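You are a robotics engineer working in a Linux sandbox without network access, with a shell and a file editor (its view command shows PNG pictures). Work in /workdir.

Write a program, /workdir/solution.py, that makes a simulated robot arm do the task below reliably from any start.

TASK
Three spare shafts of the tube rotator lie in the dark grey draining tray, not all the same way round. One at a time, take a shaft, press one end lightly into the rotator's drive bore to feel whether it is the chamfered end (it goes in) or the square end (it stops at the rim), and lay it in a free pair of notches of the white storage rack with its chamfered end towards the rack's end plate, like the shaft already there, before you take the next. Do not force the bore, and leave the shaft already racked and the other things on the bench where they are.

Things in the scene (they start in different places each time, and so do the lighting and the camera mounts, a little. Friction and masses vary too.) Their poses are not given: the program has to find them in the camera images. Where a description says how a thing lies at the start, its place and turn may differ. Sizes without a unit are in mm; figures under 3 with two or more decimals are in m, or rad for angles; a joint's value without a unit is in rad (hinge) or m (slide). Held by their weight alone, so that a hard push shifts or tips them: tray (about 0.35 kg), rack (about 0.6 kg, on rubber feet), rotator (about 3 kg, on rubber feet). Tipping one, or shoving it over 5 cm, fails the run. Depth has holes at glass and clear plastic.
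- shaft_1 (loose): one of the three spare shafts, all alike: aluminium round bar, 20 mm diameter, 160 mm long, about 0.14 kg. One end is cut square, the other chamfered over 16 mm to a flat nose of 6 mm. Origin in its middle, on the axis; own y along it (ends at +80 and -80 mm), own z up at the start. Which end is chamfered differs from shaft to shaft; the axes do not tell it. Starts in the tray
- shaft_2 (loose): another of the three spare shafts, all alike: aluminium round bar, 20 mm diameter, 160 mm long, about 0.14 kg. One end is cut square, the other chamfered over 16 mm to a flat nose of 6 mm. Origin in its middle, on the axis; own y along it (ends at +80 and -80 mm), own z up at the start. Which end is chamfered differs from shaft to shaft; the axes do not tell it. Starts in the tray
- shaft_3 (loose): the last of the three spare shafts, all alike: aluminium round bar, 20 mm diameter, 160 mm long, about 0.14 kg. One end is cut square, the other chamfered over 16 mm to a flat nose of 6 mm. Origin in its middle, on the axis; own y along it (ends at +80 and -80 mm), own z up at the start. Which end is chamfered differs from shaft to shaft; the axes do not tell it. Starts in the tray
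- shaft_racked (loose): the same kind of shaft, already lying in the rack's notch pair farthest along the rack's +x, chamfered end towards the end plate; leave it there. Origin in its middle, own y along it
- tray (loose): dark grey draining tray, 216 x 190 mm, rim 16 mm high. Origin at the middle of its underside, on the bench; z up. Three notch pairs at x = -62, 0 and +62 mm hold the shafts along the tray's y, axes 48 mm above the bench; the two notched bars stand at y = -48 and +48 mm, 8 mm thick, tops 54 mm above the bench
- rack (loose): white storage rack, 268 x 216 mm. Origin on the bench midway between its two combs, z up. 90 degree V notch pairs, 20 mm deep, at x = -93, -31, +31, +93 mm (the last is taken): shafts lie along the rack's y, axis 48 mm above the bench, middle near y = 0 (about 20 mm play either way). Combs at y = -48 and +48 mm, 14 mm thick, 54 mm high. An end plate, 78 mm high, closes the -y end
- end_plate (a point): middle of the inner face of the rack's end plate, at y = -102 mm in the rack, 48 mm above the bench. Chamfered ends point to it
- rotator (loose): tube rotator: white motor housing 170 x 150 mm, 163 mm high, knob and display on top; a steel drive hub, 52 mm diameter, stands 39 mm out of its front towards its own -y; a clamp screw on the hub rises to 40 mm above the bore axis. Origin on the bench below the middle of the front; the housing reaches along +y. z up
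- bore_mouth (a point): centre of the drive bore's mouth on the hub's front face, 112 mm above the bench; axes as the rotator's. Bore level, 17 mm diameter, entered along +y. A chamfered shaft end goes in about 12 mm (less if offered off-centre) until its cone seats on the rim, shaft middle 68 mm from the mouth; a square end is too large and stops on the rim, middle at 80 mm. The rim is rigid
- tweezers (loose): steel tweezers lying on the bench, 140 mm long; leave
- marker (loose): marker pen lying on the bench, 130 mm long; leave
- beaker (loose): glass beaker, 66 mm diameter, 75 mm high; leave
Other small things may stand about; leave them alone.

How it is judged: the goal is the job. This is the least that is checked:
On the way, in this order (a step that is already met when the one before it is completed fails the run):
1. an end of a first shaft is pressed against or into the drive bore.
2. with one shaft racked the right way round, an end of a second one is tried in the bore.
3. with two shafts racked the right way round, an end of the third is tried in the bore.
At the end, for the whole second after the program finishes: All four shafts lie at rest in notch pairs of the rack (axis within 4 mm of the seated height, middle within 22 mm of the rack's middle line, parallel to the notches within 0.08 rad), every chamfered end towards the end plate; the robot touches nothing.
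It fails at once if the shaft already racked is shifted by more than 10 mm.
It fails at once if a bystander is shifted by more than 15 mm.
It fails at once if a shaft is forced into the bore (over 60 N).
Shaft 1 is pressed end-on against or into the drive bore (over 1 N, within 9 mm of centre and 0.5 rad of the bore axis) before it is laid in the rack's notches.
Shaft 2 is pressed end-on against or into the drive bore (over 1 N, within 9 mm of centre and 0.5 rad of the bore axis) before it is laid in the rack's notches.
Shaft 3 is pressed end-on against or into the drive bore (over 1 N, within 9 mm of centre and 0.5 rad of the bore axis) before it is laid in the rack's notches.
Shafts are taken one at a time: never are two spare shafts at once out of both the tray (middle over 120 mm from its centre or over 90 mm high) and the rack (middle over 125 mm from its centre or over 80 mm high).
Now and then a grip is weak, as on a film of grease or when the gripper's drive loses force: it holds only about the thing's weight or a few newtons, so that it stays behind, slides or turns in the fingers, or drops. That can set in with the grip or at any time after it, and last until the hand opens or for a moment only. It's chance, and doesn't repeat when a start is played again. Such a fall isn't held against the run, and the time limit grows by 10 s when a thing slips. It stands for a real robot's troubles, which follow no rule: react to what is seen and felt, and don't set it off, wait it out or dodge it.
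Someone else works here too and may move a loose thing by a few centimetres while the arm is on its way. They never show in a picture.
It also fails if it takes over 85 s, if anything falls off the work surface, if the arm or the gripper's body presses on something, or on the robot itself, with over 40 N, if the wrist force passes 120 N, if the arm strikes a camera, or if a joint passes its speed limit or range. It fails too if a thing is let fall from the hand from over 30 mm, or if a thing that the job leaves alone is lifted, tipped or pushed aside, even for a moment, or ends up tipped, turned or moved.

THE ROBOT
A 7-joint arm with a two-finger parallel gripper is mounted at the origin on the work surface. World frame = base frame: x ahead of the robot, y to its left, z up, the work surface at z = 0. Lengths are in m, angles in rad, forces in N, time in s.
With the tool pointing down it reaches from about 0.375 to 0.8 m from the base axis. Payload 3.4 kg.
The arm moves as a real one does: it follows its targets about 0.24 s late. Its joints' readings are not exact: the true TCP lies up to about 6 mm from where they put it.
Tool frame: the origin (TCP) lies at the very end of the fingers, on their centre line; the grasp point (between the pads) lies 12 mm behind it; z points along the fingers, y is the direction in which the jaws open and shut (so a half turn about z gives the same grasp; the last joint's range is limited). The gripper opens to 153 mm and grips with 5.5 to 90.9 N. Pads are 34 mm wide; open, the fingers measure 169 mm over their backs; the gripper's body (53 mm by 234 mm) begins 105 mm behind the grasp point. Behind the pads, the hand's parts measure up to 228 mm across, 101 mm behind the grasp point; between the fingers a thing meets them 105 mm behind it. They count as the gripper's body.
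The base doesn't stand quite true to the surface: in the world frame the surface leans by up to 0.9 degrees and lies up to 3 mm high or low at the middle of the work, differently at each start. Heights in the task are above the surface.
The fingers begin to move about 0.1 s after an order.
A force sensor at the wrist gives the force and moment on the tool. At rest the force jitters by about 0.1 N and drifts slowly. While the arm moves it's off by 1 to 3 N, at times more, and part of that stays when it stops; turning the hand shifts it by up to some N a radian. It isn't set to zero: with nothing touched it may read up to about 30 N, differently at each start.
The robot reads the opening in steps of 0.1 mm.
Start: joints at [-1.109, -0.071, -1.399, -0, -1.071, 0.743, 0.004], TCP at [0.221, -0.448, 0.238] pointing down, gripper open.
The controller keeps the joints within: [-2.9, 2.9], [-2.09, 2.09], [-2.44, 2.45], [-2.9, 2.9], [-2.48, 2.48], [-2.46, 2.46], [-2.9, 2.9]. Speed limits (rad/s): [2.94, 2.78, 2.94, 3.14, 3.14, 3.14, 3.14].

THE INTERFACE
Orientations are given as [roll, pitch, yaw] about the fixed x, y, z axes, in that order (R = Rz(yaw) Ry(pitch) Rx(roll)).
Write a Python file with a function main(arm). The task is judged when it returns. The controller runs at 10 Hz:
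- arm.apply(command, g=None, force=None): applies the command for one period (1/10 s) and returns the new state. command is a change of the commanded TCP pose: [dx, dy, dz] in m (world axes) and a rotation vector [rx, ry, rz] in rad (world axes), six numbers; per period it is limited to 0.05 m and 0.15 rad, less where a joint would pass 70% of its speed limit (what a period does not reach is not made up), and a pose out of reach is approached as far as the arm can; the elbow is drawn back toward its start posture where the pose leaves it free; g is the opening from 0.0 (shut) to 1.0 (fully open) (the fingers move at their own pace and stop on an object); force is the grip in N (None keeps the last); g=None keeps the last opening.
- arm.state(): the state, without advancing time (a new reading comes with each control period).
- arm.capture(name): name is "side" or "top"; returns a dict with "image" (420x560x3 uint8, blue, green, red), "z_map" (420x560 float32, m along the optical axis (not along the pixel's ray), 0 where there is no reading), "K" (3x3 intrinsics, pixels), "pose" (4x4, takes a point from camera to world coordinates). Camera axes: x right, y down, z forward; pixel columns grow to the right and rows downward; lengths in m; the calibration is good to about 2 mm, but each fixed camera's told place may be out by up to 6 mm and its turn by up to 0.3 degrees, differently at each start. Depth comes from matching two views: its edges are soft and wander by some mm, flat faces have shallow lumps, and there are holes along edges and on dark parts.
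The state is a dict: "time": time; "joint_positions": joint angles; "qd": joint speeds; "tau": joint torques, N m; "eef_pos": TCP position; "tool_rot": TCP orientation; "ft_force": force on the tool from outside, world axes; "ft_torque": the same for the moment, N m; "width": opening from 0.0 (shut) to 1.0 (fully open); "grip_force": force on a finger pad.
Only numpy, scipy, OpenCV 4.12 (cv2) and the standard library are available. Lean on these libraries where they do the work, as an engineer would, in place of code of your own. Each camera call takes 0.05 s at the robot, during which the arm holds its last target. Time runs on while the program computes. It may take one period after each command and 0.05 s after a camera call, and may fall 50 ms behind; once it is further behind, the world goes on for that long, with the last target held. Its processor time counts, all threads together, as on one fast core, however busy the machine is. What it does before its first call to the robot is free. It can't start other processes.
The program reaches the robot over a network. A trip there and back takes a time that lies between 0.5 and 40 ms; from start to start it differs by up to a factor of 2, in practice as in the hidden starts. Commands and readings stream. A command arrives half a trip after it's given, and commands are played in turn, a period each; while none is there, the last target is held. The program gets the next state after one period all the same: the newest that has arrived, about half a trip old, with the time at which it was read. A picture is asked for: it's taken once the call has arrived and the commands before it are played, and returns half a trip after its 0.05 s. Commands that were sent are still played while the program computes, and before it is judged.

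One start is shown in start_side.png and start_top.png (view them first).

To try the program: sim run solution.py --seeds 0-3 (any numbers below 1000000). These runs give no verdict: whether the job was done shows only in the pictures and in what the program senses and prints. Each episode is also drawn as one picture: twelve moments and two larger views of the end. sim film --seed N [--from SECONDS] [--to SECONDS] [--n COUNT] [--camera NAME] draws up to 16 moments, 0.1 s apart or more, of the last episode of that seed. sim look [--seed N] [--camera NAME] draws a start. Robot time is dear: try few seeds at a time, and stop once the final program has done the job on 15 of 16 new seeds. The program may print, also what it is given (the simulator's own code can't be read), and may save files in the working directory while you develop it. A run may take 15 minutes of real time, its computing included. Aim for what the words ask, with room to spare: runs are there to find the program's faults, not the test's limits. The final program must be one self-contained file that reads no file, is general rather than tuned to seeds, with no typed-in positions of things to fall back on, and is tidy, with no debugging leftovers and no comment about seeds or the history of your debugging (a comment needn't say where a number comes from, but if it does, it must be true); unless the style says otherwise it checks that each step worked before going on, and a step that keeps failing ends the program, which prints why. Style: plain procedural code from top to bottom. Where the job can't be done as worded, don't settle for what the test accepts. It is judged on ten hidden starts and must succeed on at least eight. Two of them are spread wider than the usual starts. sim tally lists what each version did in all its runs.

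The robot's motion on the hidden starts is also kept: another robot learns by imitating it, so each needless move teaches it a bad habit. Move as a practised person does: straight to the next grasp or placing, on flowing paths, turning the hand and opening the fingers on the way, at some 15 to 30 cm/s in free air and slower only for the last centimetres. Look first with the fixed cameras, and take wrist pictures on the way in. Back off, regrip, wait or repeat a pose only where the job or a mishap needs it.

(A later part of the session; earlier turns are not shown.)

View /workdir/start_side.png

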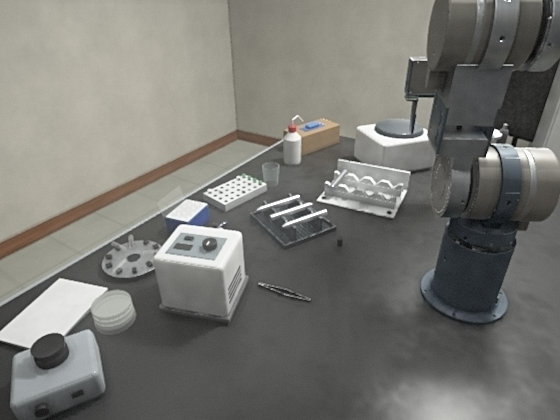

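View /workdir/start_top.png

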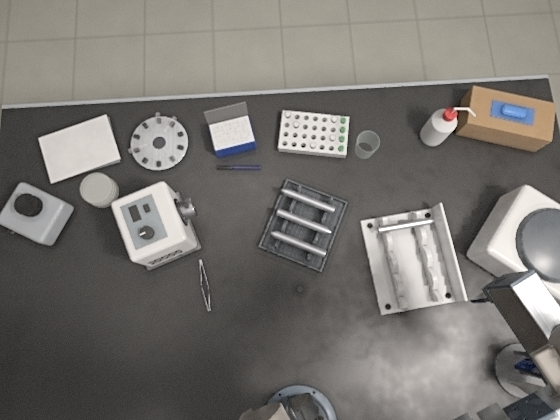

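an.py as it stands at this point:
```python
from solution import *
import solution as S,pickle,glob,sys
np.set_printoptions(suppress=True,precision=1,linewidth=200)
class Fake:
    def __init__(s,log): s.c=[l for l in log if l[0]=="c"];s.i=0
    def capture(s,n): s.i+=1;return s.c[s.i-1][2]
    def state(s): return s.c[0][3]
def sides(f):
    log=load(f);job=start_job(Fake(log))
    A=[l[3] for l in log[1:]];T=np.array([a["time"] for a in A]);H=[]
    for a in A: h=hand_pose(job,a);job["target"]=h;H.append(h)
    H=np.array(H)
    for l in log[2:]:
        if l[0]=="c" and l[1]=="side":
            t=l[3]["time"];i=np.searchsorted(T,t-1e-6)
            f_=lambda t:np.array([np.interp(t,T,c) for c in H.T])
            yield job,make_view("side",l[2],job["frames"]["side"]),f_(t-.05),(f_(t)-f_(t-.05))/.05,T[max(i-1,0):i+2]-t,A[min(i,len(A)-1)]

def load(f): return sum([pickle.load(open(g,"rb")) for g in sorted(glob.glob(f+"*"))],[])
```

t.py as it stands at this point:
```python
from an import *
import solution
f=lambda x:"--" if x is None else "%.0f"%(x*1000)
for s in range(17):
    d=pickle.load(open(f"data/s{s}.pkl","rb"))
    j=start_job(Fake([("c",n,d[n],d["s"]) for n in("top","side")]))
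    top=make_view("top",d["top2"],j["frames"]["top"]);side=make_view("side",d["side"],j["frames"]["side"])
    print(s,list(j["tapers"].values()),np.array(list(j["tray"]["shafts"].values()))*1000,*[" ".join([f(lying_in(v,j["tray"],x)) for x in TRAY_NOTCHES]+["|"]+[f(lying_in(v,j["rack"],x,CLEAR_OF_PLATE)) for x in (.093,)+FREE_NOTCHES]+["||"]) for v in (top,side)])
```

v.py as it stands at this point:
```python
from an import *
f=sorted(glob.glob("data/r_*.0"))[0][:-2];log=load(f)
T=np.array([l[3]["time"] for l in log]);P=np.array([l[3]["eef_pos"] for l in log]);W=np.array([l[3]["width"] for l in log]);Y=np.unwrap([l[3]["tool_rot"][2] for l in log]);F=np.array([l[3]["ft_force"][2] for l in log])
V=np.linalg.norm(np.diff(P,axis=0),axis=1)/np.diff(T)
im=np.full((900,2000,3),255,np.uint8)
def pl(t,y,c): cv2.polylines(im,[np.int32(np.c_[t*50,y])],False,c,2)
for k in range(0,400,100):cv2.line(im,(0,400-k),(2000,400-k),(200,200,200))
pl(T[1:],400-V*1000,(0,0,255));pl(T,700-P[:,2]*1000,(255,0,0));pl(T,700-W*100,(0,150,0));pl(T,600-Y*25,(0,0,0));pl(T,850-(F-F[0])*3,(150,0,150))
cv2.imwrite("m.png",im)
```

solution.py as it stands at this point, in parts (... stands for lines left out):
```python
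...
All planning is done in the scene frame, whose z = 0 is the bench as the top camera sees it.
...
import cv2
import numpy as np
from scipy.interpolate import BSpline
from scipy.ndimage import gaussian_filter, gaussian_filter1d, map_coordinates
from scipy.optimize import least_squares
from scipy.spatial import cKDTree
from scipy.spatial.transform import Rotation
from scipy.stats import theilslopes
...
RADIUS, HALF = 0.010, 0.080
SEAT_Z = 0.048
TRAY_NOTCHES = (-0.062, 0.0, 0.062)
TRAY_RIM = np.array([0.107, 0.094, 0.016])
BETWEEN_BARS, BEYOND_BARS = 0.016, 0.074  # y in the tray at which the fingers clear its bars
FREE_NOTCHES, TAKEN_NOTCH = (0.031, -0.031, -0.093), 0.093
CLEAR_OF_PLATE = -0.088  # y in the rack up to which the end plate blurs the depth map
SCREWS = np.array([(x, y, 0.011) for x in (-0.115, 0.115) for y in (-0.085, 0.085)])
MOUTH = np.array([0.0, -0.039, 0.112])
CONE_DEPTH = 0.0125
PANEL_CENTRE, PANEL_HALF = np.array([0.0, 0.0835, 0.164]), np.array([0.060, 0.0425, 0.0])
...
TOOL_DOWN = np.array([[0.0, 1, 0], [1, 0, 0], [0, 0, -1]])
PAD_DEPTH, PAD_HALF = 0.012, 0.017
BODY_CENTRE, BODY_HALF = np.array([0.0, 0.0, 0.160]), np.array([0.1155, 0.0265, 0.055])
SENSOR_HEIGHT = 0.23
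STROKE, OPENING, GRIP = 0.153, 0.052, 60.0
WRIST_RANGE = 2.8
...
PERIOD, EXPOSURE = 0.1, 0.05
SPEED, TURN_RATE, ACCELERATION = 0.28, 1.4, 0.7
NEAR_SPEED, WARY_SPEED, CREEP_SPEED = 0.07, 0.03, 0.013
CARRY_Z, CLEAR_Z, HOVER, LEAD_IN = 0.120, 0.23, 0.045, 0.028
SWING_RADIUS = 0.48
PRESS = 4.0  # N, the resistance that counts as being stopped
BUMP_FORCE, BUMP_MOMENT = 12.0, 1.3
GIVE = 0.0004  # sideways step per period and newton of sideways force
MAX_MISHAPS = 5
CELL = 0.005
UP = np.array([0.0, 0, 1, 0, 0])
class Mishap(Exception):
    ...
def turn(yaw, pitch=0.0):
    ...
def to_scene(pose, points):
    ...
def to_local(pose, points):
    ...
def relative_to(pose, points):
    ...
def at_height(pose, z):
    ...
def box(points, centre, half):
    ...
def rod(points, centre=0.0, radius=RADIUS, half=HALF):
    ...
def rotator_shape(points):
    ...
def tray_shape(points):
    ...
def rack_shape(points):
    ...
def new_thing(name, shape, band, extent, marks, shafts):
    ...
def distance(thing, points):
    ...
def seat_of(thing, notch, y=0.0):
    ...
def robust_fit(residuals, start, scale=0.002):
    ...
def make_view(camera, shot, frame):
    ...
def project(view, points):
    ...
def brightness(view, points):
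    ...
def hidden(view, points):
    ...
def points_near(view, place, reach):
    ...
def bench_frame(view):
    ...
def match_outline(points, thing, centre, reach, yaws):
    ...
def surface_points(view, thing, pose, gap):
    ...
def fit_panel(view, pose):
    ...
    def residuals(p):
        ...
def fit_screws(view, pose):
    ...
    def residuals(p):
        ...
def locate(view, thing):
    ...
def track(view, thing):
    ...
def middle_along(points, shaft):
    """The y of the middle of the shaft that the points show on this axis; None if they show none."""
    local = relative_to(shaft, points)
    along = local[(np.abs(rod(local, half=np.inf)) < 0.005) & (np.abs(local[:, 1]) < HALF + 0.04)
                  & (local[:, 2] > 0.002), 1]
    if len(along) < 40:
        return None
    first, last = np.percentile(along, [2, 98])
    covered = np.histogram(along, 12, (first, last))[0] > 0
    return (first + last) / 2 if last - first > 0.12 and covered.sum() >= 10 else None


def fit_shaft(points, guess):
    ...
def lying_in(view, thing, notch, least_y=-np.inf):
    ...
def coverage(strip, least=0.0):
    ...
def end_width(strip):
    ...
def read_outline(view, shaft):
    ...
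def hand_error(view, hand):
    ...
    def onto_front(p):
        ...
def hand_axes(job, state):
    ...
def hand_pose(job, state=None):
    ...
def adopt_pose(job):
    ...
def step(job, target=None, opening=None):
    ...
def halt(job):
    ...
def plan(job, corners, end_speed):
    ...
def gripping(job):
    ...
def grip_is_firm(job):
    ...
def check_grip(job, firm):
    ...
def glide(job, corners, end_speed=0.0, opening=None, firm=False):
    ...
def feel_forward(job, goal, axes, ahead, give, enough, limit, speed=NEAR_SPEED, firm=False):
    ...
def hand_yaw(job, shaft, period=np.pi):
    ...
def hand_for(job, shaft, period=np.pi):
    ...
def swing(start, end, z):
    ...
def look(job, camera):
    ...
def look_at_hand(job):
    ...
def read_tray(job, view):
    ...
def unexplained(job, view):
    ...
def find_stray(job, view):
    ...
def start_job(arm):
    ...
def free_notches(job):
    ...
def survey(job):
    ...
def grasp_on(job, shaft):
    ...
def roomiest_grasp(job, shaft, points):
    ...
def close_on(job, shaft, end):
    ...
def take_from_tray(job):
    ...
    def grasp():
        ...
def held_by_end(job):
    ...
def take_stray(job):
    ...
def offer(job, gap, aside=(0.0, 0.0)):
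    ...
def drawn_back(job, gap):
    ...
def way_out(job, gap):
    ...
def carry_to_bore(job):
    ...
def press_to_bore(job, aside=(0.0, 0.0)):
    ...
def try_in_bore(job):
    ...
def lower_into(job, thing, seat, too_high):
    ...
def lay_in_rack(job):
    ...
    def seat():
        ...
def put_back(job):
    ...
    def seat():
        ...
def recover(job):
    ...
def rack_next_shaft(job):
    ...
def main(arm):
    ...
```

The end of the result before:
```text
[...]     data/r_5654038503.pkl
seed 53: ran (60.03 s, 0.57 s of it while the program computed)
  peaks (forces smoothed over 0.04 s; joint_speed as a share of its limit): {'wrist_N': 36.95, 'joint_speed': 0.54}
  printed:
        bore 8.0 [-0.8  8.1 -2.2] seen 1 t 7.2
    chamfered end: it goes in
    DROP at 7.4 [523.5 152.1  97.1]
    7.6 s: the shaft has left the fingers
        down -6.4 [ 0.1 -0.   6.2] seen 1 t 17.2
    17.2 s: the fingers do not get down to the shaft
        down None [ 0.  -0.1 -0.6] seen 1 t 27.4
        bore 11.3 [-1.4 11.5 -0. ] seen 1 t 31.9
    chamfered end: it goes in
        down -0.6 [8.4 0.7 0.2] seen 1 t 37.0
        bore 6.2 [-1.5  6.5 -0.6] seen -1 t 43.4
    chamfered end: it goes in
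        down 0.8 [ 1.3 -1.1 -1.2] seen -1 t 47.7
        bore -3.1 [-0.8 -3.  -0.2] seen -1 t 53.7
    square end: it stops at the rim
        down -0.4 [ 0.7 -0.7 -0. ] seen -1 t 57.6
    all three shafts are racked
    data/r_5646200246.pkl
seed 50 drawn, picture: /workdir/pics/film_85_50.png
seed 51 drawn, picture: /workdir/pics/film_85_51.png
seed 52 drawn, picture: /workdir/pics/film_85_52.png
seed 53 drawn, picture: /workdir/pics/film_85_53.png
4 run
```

```bash
cd /workdir; cat > t.py <<'E'
from an import *
import solution
C=[]
for s in range(17):
    d=pickle.load(open(f"data/s{s}.pkl","rb"));j=start_job(Fake([("c",n,d[n],d["s"]) for n in("top","side")]))
    for n in("top","side"):
        v=make_view(n,d[n],j["frames"][n]);C+=[(n,v,j["tray"],x,-9,1) for x in TRAY_NOTCHES]+[(n,v,j["rack"],x,CLEAR_OF_PLATE,int(x>.09)) for x in(.093,)+FREE_NOTCHES]
for f in [g[:-2] for g in sorted(glob.glob("data/r_*.0"))]:
    log=load(f);j=start_job(Fake(log));l=[l for l in log if l[0]=="c" and l[1]=="side"][-1];v=make_view("side",l[2],j["frames"]["side"])
    C+=[("end",v,j["rack"],x,CLEAR_OF_PLATE,1) for x in FREE_NOTCHES]+[("end",v,j["tray"],x,-9,0) for x in TRAY_NOTCHES]
src=open("solution.py").read()
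for z,g,c in((.002,.005,10),(-.002,.005,10),(-.005,.005,10),(-.005,.006,9),(-.002,.006,9),(-.005,.005,9),(-.01,.005,9)):
    M={};exec(src.replace("> 0.002), 1]","> %f), 1]"%z).replace("half=np.inf)) < 0.005","half=np.inf)) < %f"%g).replace("covered.sum() >= 10","covered.sum() >= %d"%c),M)
    R=[(n,gt,M["lying_in"](v,t,x,ly) is not None) for n,v,t,x,ly,gt in C]
    print(z,g,c,{n:(sum(a==n and gt and not r for a,gt,r in R),sum(a==n and not gt and r for a,gt,r in R)) for n in("top","side","end")})
E
python3 t.py
```

```text
0.002 0.005 10 {'top': (0, 0), 'side': (12, 0), 'end': (2, 0)}
-0.002 0.005 10 {'top': (0, 0), 'side': (1, 0), 'end': (0, 0)}
-0.005 0.005 10 {'top': (0, 0), 'side': (0, 0), 'end': (0, 0)}
-0.005 0.006 9 {'top': (0, 0), 'side': (0, 0), 'end': (0, 0)}
-0.002 0.006 9 {'top': (0, 0), 'side': (0, 0), 'end': (0, 0)}
-0.005 0.005 9 {'top': (0, 0), 'side': (0, 0), 'end': (0, 0)}
-0.01 0.005 9 {'top': (0, 0), 'side': (0, 0), 'end': (0, 0)}
```

```bash
cd /workdir; sed -i 's/(local\[:, 2\] > 0.002), 1\]/(local[:, 2] > -0.005), 1]/; s/covered.sum() >= 10/covered.sum() >= 9/' solution.py; grep -n "> -0.005), 1\|>= 9" solution.py; rm -f data/r_*; (sim run solution.py --seeds 200-207; sim run solution.py --seeds 208-215) | grep -v "drawn" | sed 's/peaks (.*limit)//'
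python3 - <<'E'
import cv2,numpy as np,glob
ims=[]
for s in range(200,216):
    im=cv2.imread(glob.glob(f"pics/film_*_{s}.png")[0]);t=im[675:,:600];d=im[675:,600:]
    a=cv2.resize(t[150:360,350:520],None,fx=2,fy=2,interpolation=cv2.INTER_CUBIC);b=cv2.resize(d[140:270,300:470],None,fx=2,fy=2,interpolation=cv2.INTER_CUBIC)
    b=np.clip(b*(200/np.percentile(b,95)),0,255).astype(np.uint8);o=np.vstack([a,b]);cv2.putText(o,str(s),(5,22),0,.8,(0,255,0),2);ims.append(o)
ims+=[ims[0]*0]*2
cv2.imwrite("m.png",np.vstack([np.hstack(ims[i:i+6]) for i in(0,6,12)]))
cv2.imwrite("m1.png",np.vstack([np.hstack([cv2.resize(np.vstack([i[:225,:300],cv2.resize(i[675:,600:],(300,225))]),None,fx=1,fy=1) for i in [cv2.imread(glob.glob(f"pics/film_*_{s}.png")[0]) for s in range(r,r+8)]]) for r in(200,208)]))
E
```

View /workdir/m.png

View /workdir/m1.png

```text
310:                  & (local[:, 2] > -0.005), 1]
315:    return (first + last) / 2 if last - first > 0.12 and covered.sum() >= 9 else None
seed 200: ran (46.76 s, 0.33 s of it while the program computed)
  : {'wrist_N': 24.97, 'joint_speed': 0.55}
  printed:
    6.2 s: the grip has gone weak
    chamfered end: it goes in
    square end: it stops at the rim
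    chamfered end: it goes in
    all three shafts are racked
seed 201: ran (35.17 s, 0.26 s of it while the program computed)
  : {'wrist_N': 17.5, 'joint_speed': 0.55}
  printed:
    chamfered end: it goes in
    chamfered end: it goes in
    square end: it stops at the rim
    all three shafts are racked
seed 202: ran (36.23 s, 0.27 s of it while the program computed)
  : {'wrist_N': 23.43, 'joint_speed': 0.56}
  printed:
    square end: it stops at the rim
    chamfered end: it goes in
    chamfered end: it goes in
    all three shafts are racked
seed 203: ran (36.16 s, 0.25 s of it while the program computed)
  : {'wrist_N': 20.16, 'joint_speed': 0.54}; upsets: ['rotator was moved 23 mm at 5.1 s']
  printed:
    the rotator has been moved by 23 mm
    chamfered end: it goes in
    chamfered end: it goes in
    square end: it stops at the rim
    all three shafts are racked
seed 204: ran (36.97 s, 0.24 s of it while the program computed)
  : {'wrist_N': 22.08, 'joint_speed': 0.58}
  printed:
    square end: it stops at the rim
    13.5 s: the grip has gone weak
    chamfered end: it goes in
    chamfered end: it goes in
    all three shafts are racked
seed 205: ran (37.72 s, 0.26 s of it while the program computed)
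  : {'wrist_N': 14.44, 'joint_speed': 0.59}; upsets: ['rotator was moved 21 mm at 6.0 s']
  printed:
    3.7 s: the grip has gone weak
    the rotator has been moved by 21 mm
    chamfered end: it goes in
    chamfered end: it goes in
    square end: it stops at the rim
    all three shafts are racked
seed 206: ran (37.9 s, 0.25 s of it while the program computed)
  : {'wrist_N': 17.76, 'joint_speed': 0.59}; upsets: ['rotator was moved 22 mm at 5.0 s']
  printed:
    the rotator has been moved by 22 mm
    chamfered end: it goes in
    15.5 s: the grip has gone weak
    chamfered end: it goes in
    square end: it stops at the rim
    all three shafts are racked
seed 207: ran (38.93 s, 0.26 s of it while the program computed)
  : {'wrist_N': 23.61, 'joint_speed': 0.56}; upsets: ['rotator was moved 16 mm at 2.8 s']
  printed:
    the rotator has been moved by 16 mm
    chamfered end: it goes in
    chamfered end: it goes in
    27.5 s: the grip has gone weak
    square end: it stops at the rim
    all three shafts are racked
8 run
seed 208: ran (34.5 s, 0.27 s of it while the program computed)
  : {'wrist_N': 17.74, 'joint_speed': 0.55}
  printed:
    square end: it stops at the rim
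    chamfered end: it goes in
    chamfered end: it goes in
    all three shafts are racked
seed 209: ran (44.73 s, 0.33 s of it while the program computed)
  : {'wrist_N': 30.7, 'joint_speed': 0.56}
  printed:
    square end: it stops at the rim
    chamfered end: it goes in
    24.2 s: the grip has gone weak
    25.4 s: the grip has gone weak
    chamfered end: it goes in
    all three shafts are racked
seed 210: ran (36.09 s, 0.26 s of it while the program computed)
  : {'wrist_N': 14.67, 'joint_speed': 0.61}; upsets: ['rotator was moved 23 mm at 5.0 s']
  printed:
    the rotator has been moved by 22 mm
    square end: it stops at the rim
    chamfered end: it goes in
    chamfered end: it goes in
    all three shafts are racked
seed 211: ran (36.73 s, 0.25 s of it while the program computed)
  : {'wrist_N': 10.42, 'joint_speed': 0.57}; upsets: ['rotator was moved 22 mm at 5.0 s']
  printed:
    the rotator has been moved by 23 mm
    chamfered end: it goes in
    chamfered end: it goes in
    square end: it stops at the rim
    all three shafts are racked
seed 212: ran (36.5 s, 0.26 s of it while the program computed)
  : {'wrist_N': 19.14, 'joint_speed': 0.57}
  printed:
    square end: it stops at the rim
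    chamfered end: it goes in
    chamfered end: it goes in
    all three shafts are racked
seed 213: ran (35.94 s, 0.25 s of it while the program computed)
  : {'wrist_N': 31.26, 'joint_speed': 0.62}
  printed:
    chamfered end: it goes in
    chamfered end: it goes in
    square end: it stops at the rim
    all three shafts are racked
seed 214: ran (36.4 s, 0.28 s of it while the program computed)
  : {'wrist_N': 22.45, 'joint_speed': 0.57}; upsets: ['rotator was moved 24 mm at 4.8 s']
  printed:
    the rotator has been moved by 23 mm
    chamfered end: it goes in
    chamfered end: it goes in
    square end: it stops at the rim
    all three shafts are racked
seed 215: ran (36.37 s, 0.24 s of it while the program computed)
  : {'wrist_N': 26.32, 'joint_speed': 0.57}; upsets: ['rotator was moved 25 mm at 4.7 s']
  printed:
    the rotator has been moved by 25 mm
    chamfered end: it goes in
    chamfered end: it goes in
    square end: it stops at the rim
    all three shafts are racked
8 run
```

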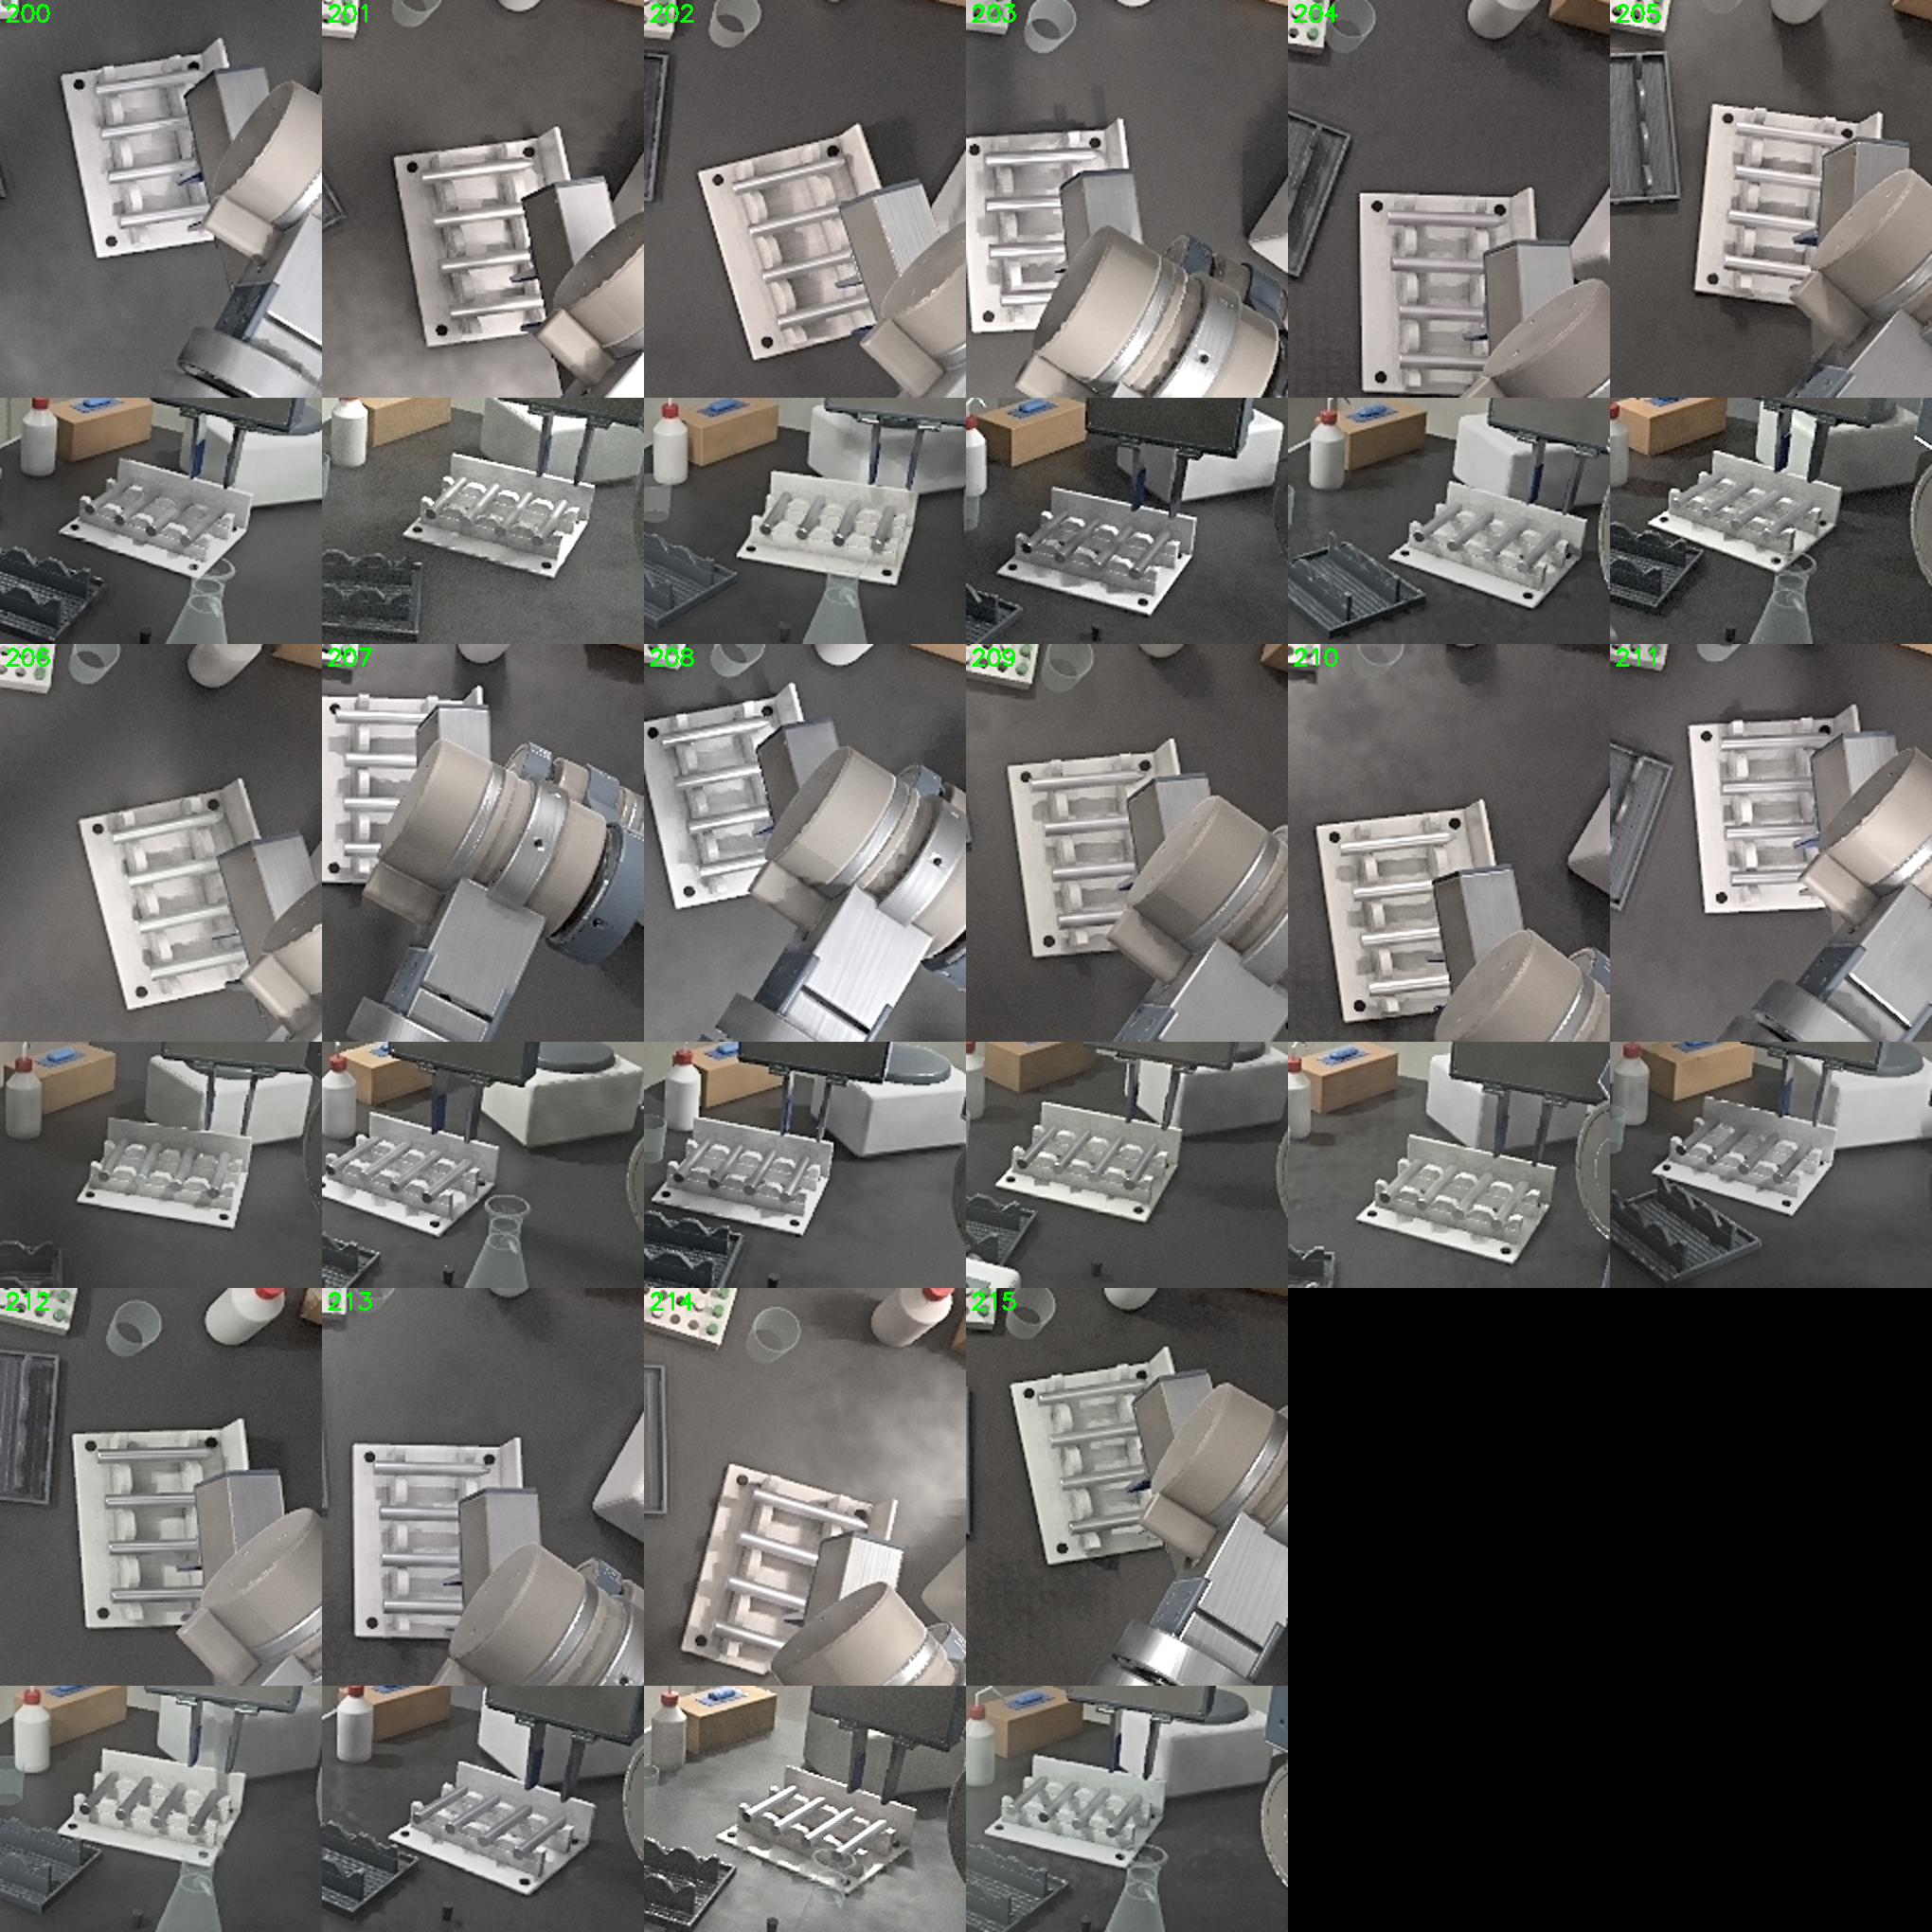

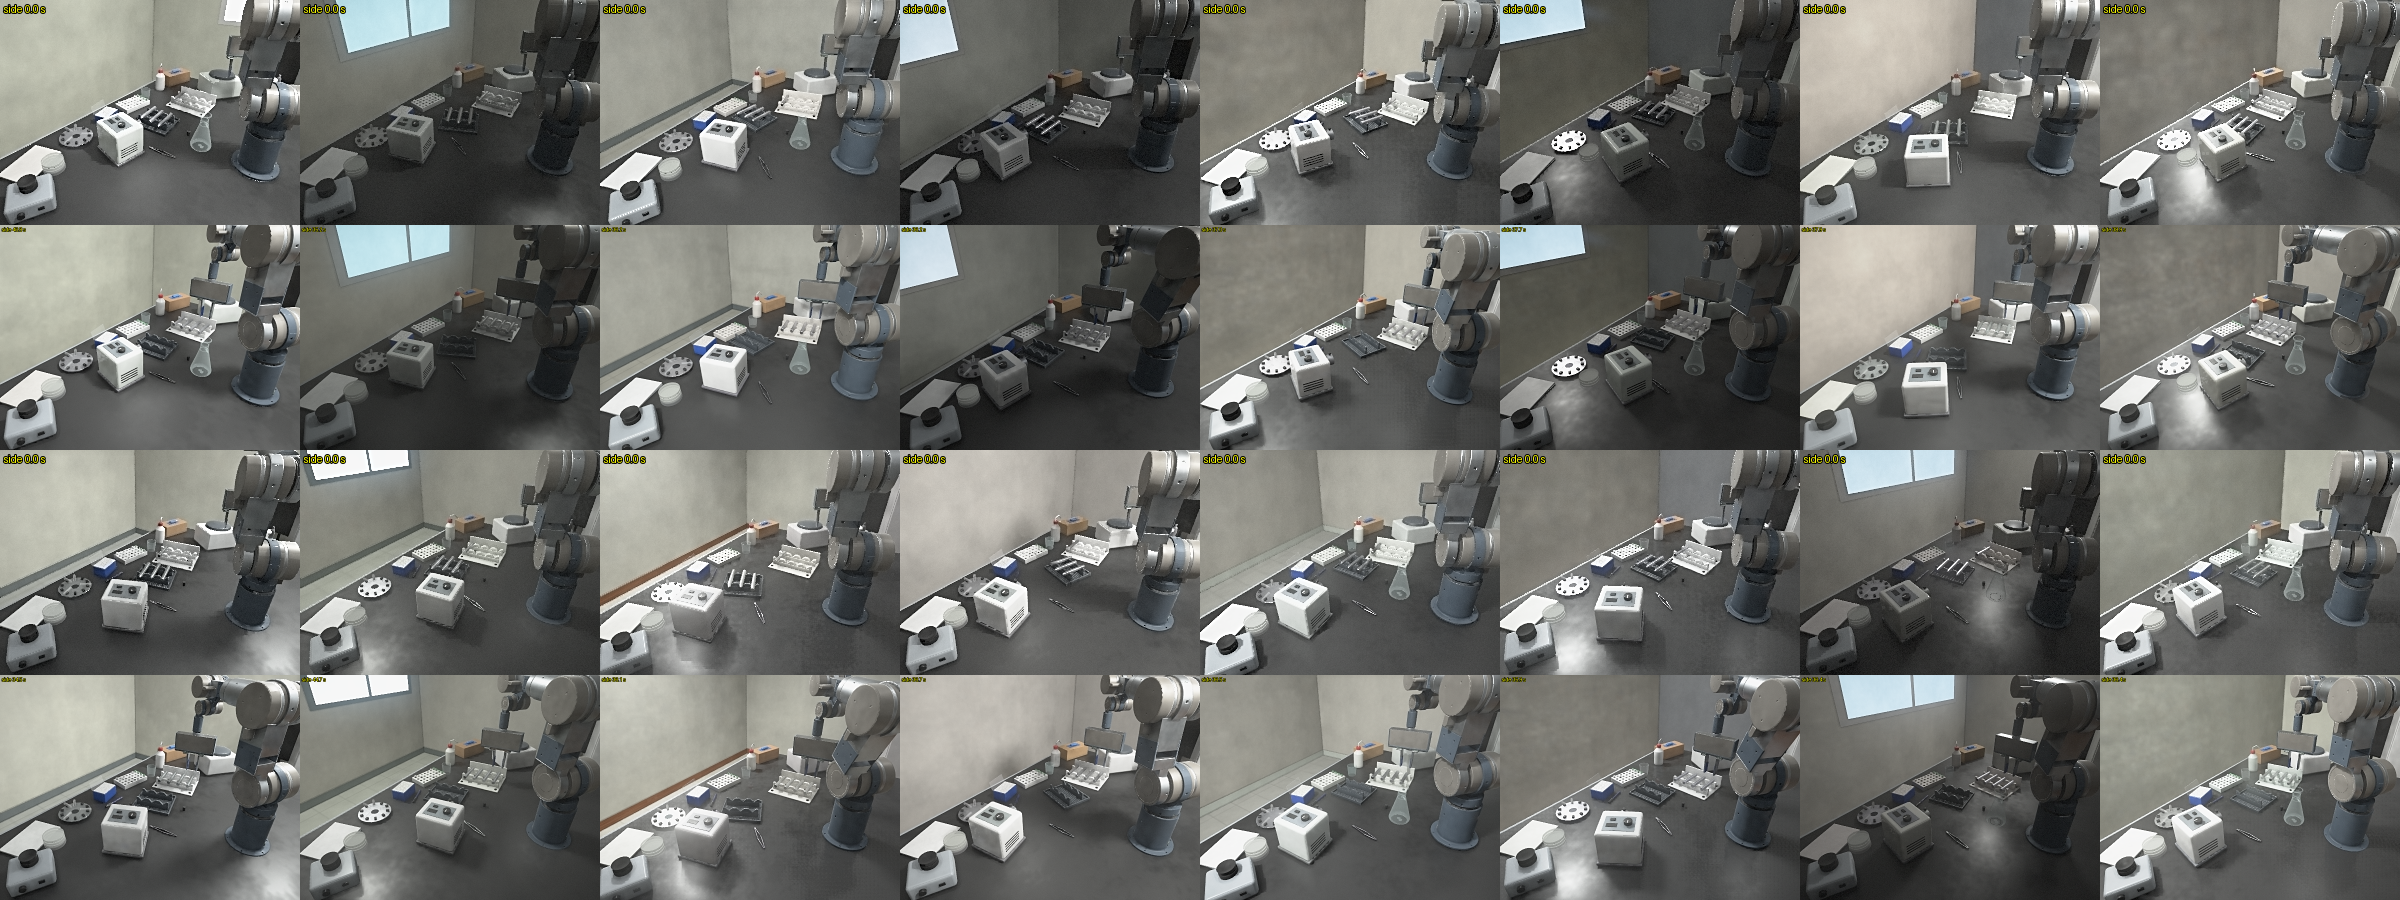

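```bash
cd /workdir && sim tally | tail -40; python3 -m py_compile solution.py && echo compiled; wc -l solution.py; grep -n -i -E "seed|open\(|imwrite|np\.(save|load)|debug" solution.py
```

```text
version 1, cap.py: 2 runs, on seeds 0-1; peak wrist force 0 N, highest fall 0 mm, largest shift of a thing to be left alone 0 mm
version 2, cap.py: 15 runs, on seeds 2-15,104; peak wrist force 0 N, highest fall 0 mm, largest shift of a thing to be left alone 0 mm
version 3, e1.py: 1 runs, on seeds 1; peak wrist force 2 N, highest fall 0 mm, largest shift of a thing to be left alone 3 mm
version 4, rec.py: 2 runs, on seeds 0-1; peak wrist force 31 N, highest fall 0 mm, largest shift of a thing to be left alone 4 mm
version 5, e2.py: 3 runs, on seeds 3-5; peak wrist force 8 N, highest fall 0 mm, largest shift of a thing to be left alone 2 mm
version 6, rec.py: 6 runs, on seeds 2-7; peak wrist force 100 N, highest fall 6 mm, largest shift of a thing to be left alone 37 mm
version 7, rec.py: 14 runs, on seeds 2-15; peak wrist force 46 N, highest fall 0 mm, largest shift of a thing to be left alone 22 mm
version 8, drop.py: 22 runs, on seeds 20-27,30-37,42-43,50-53; peak wrist force 100 N, highest fall 76 mm, largest shift of a thing to be left alone 40 mm
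version 9, rec.py: 2 runs, on seeds 40-41; peak wrist force 27 N, highest fall 0 mm, largest shift of a thing to be left alone 10 mm
version 10, endg.py: 2 runs, on seeds 30-31; peak wrist force 30 N, highest fall 65 mm, largest shift of a thing to be left alone 19 mm
version 11, solution.py: 16 runs, on seeds 100-115; peak wrist force 31 N, highest fall 1 mm, largest shift of a thing to be left alone 15 mm
version 12, solution.py as it stands: 16 runs, on seeds 200-215; peak wrist force 31 N, highest fall 2 mm, largest shift of a thing to be left alone 22 mm
compiled
985 solution.py
```

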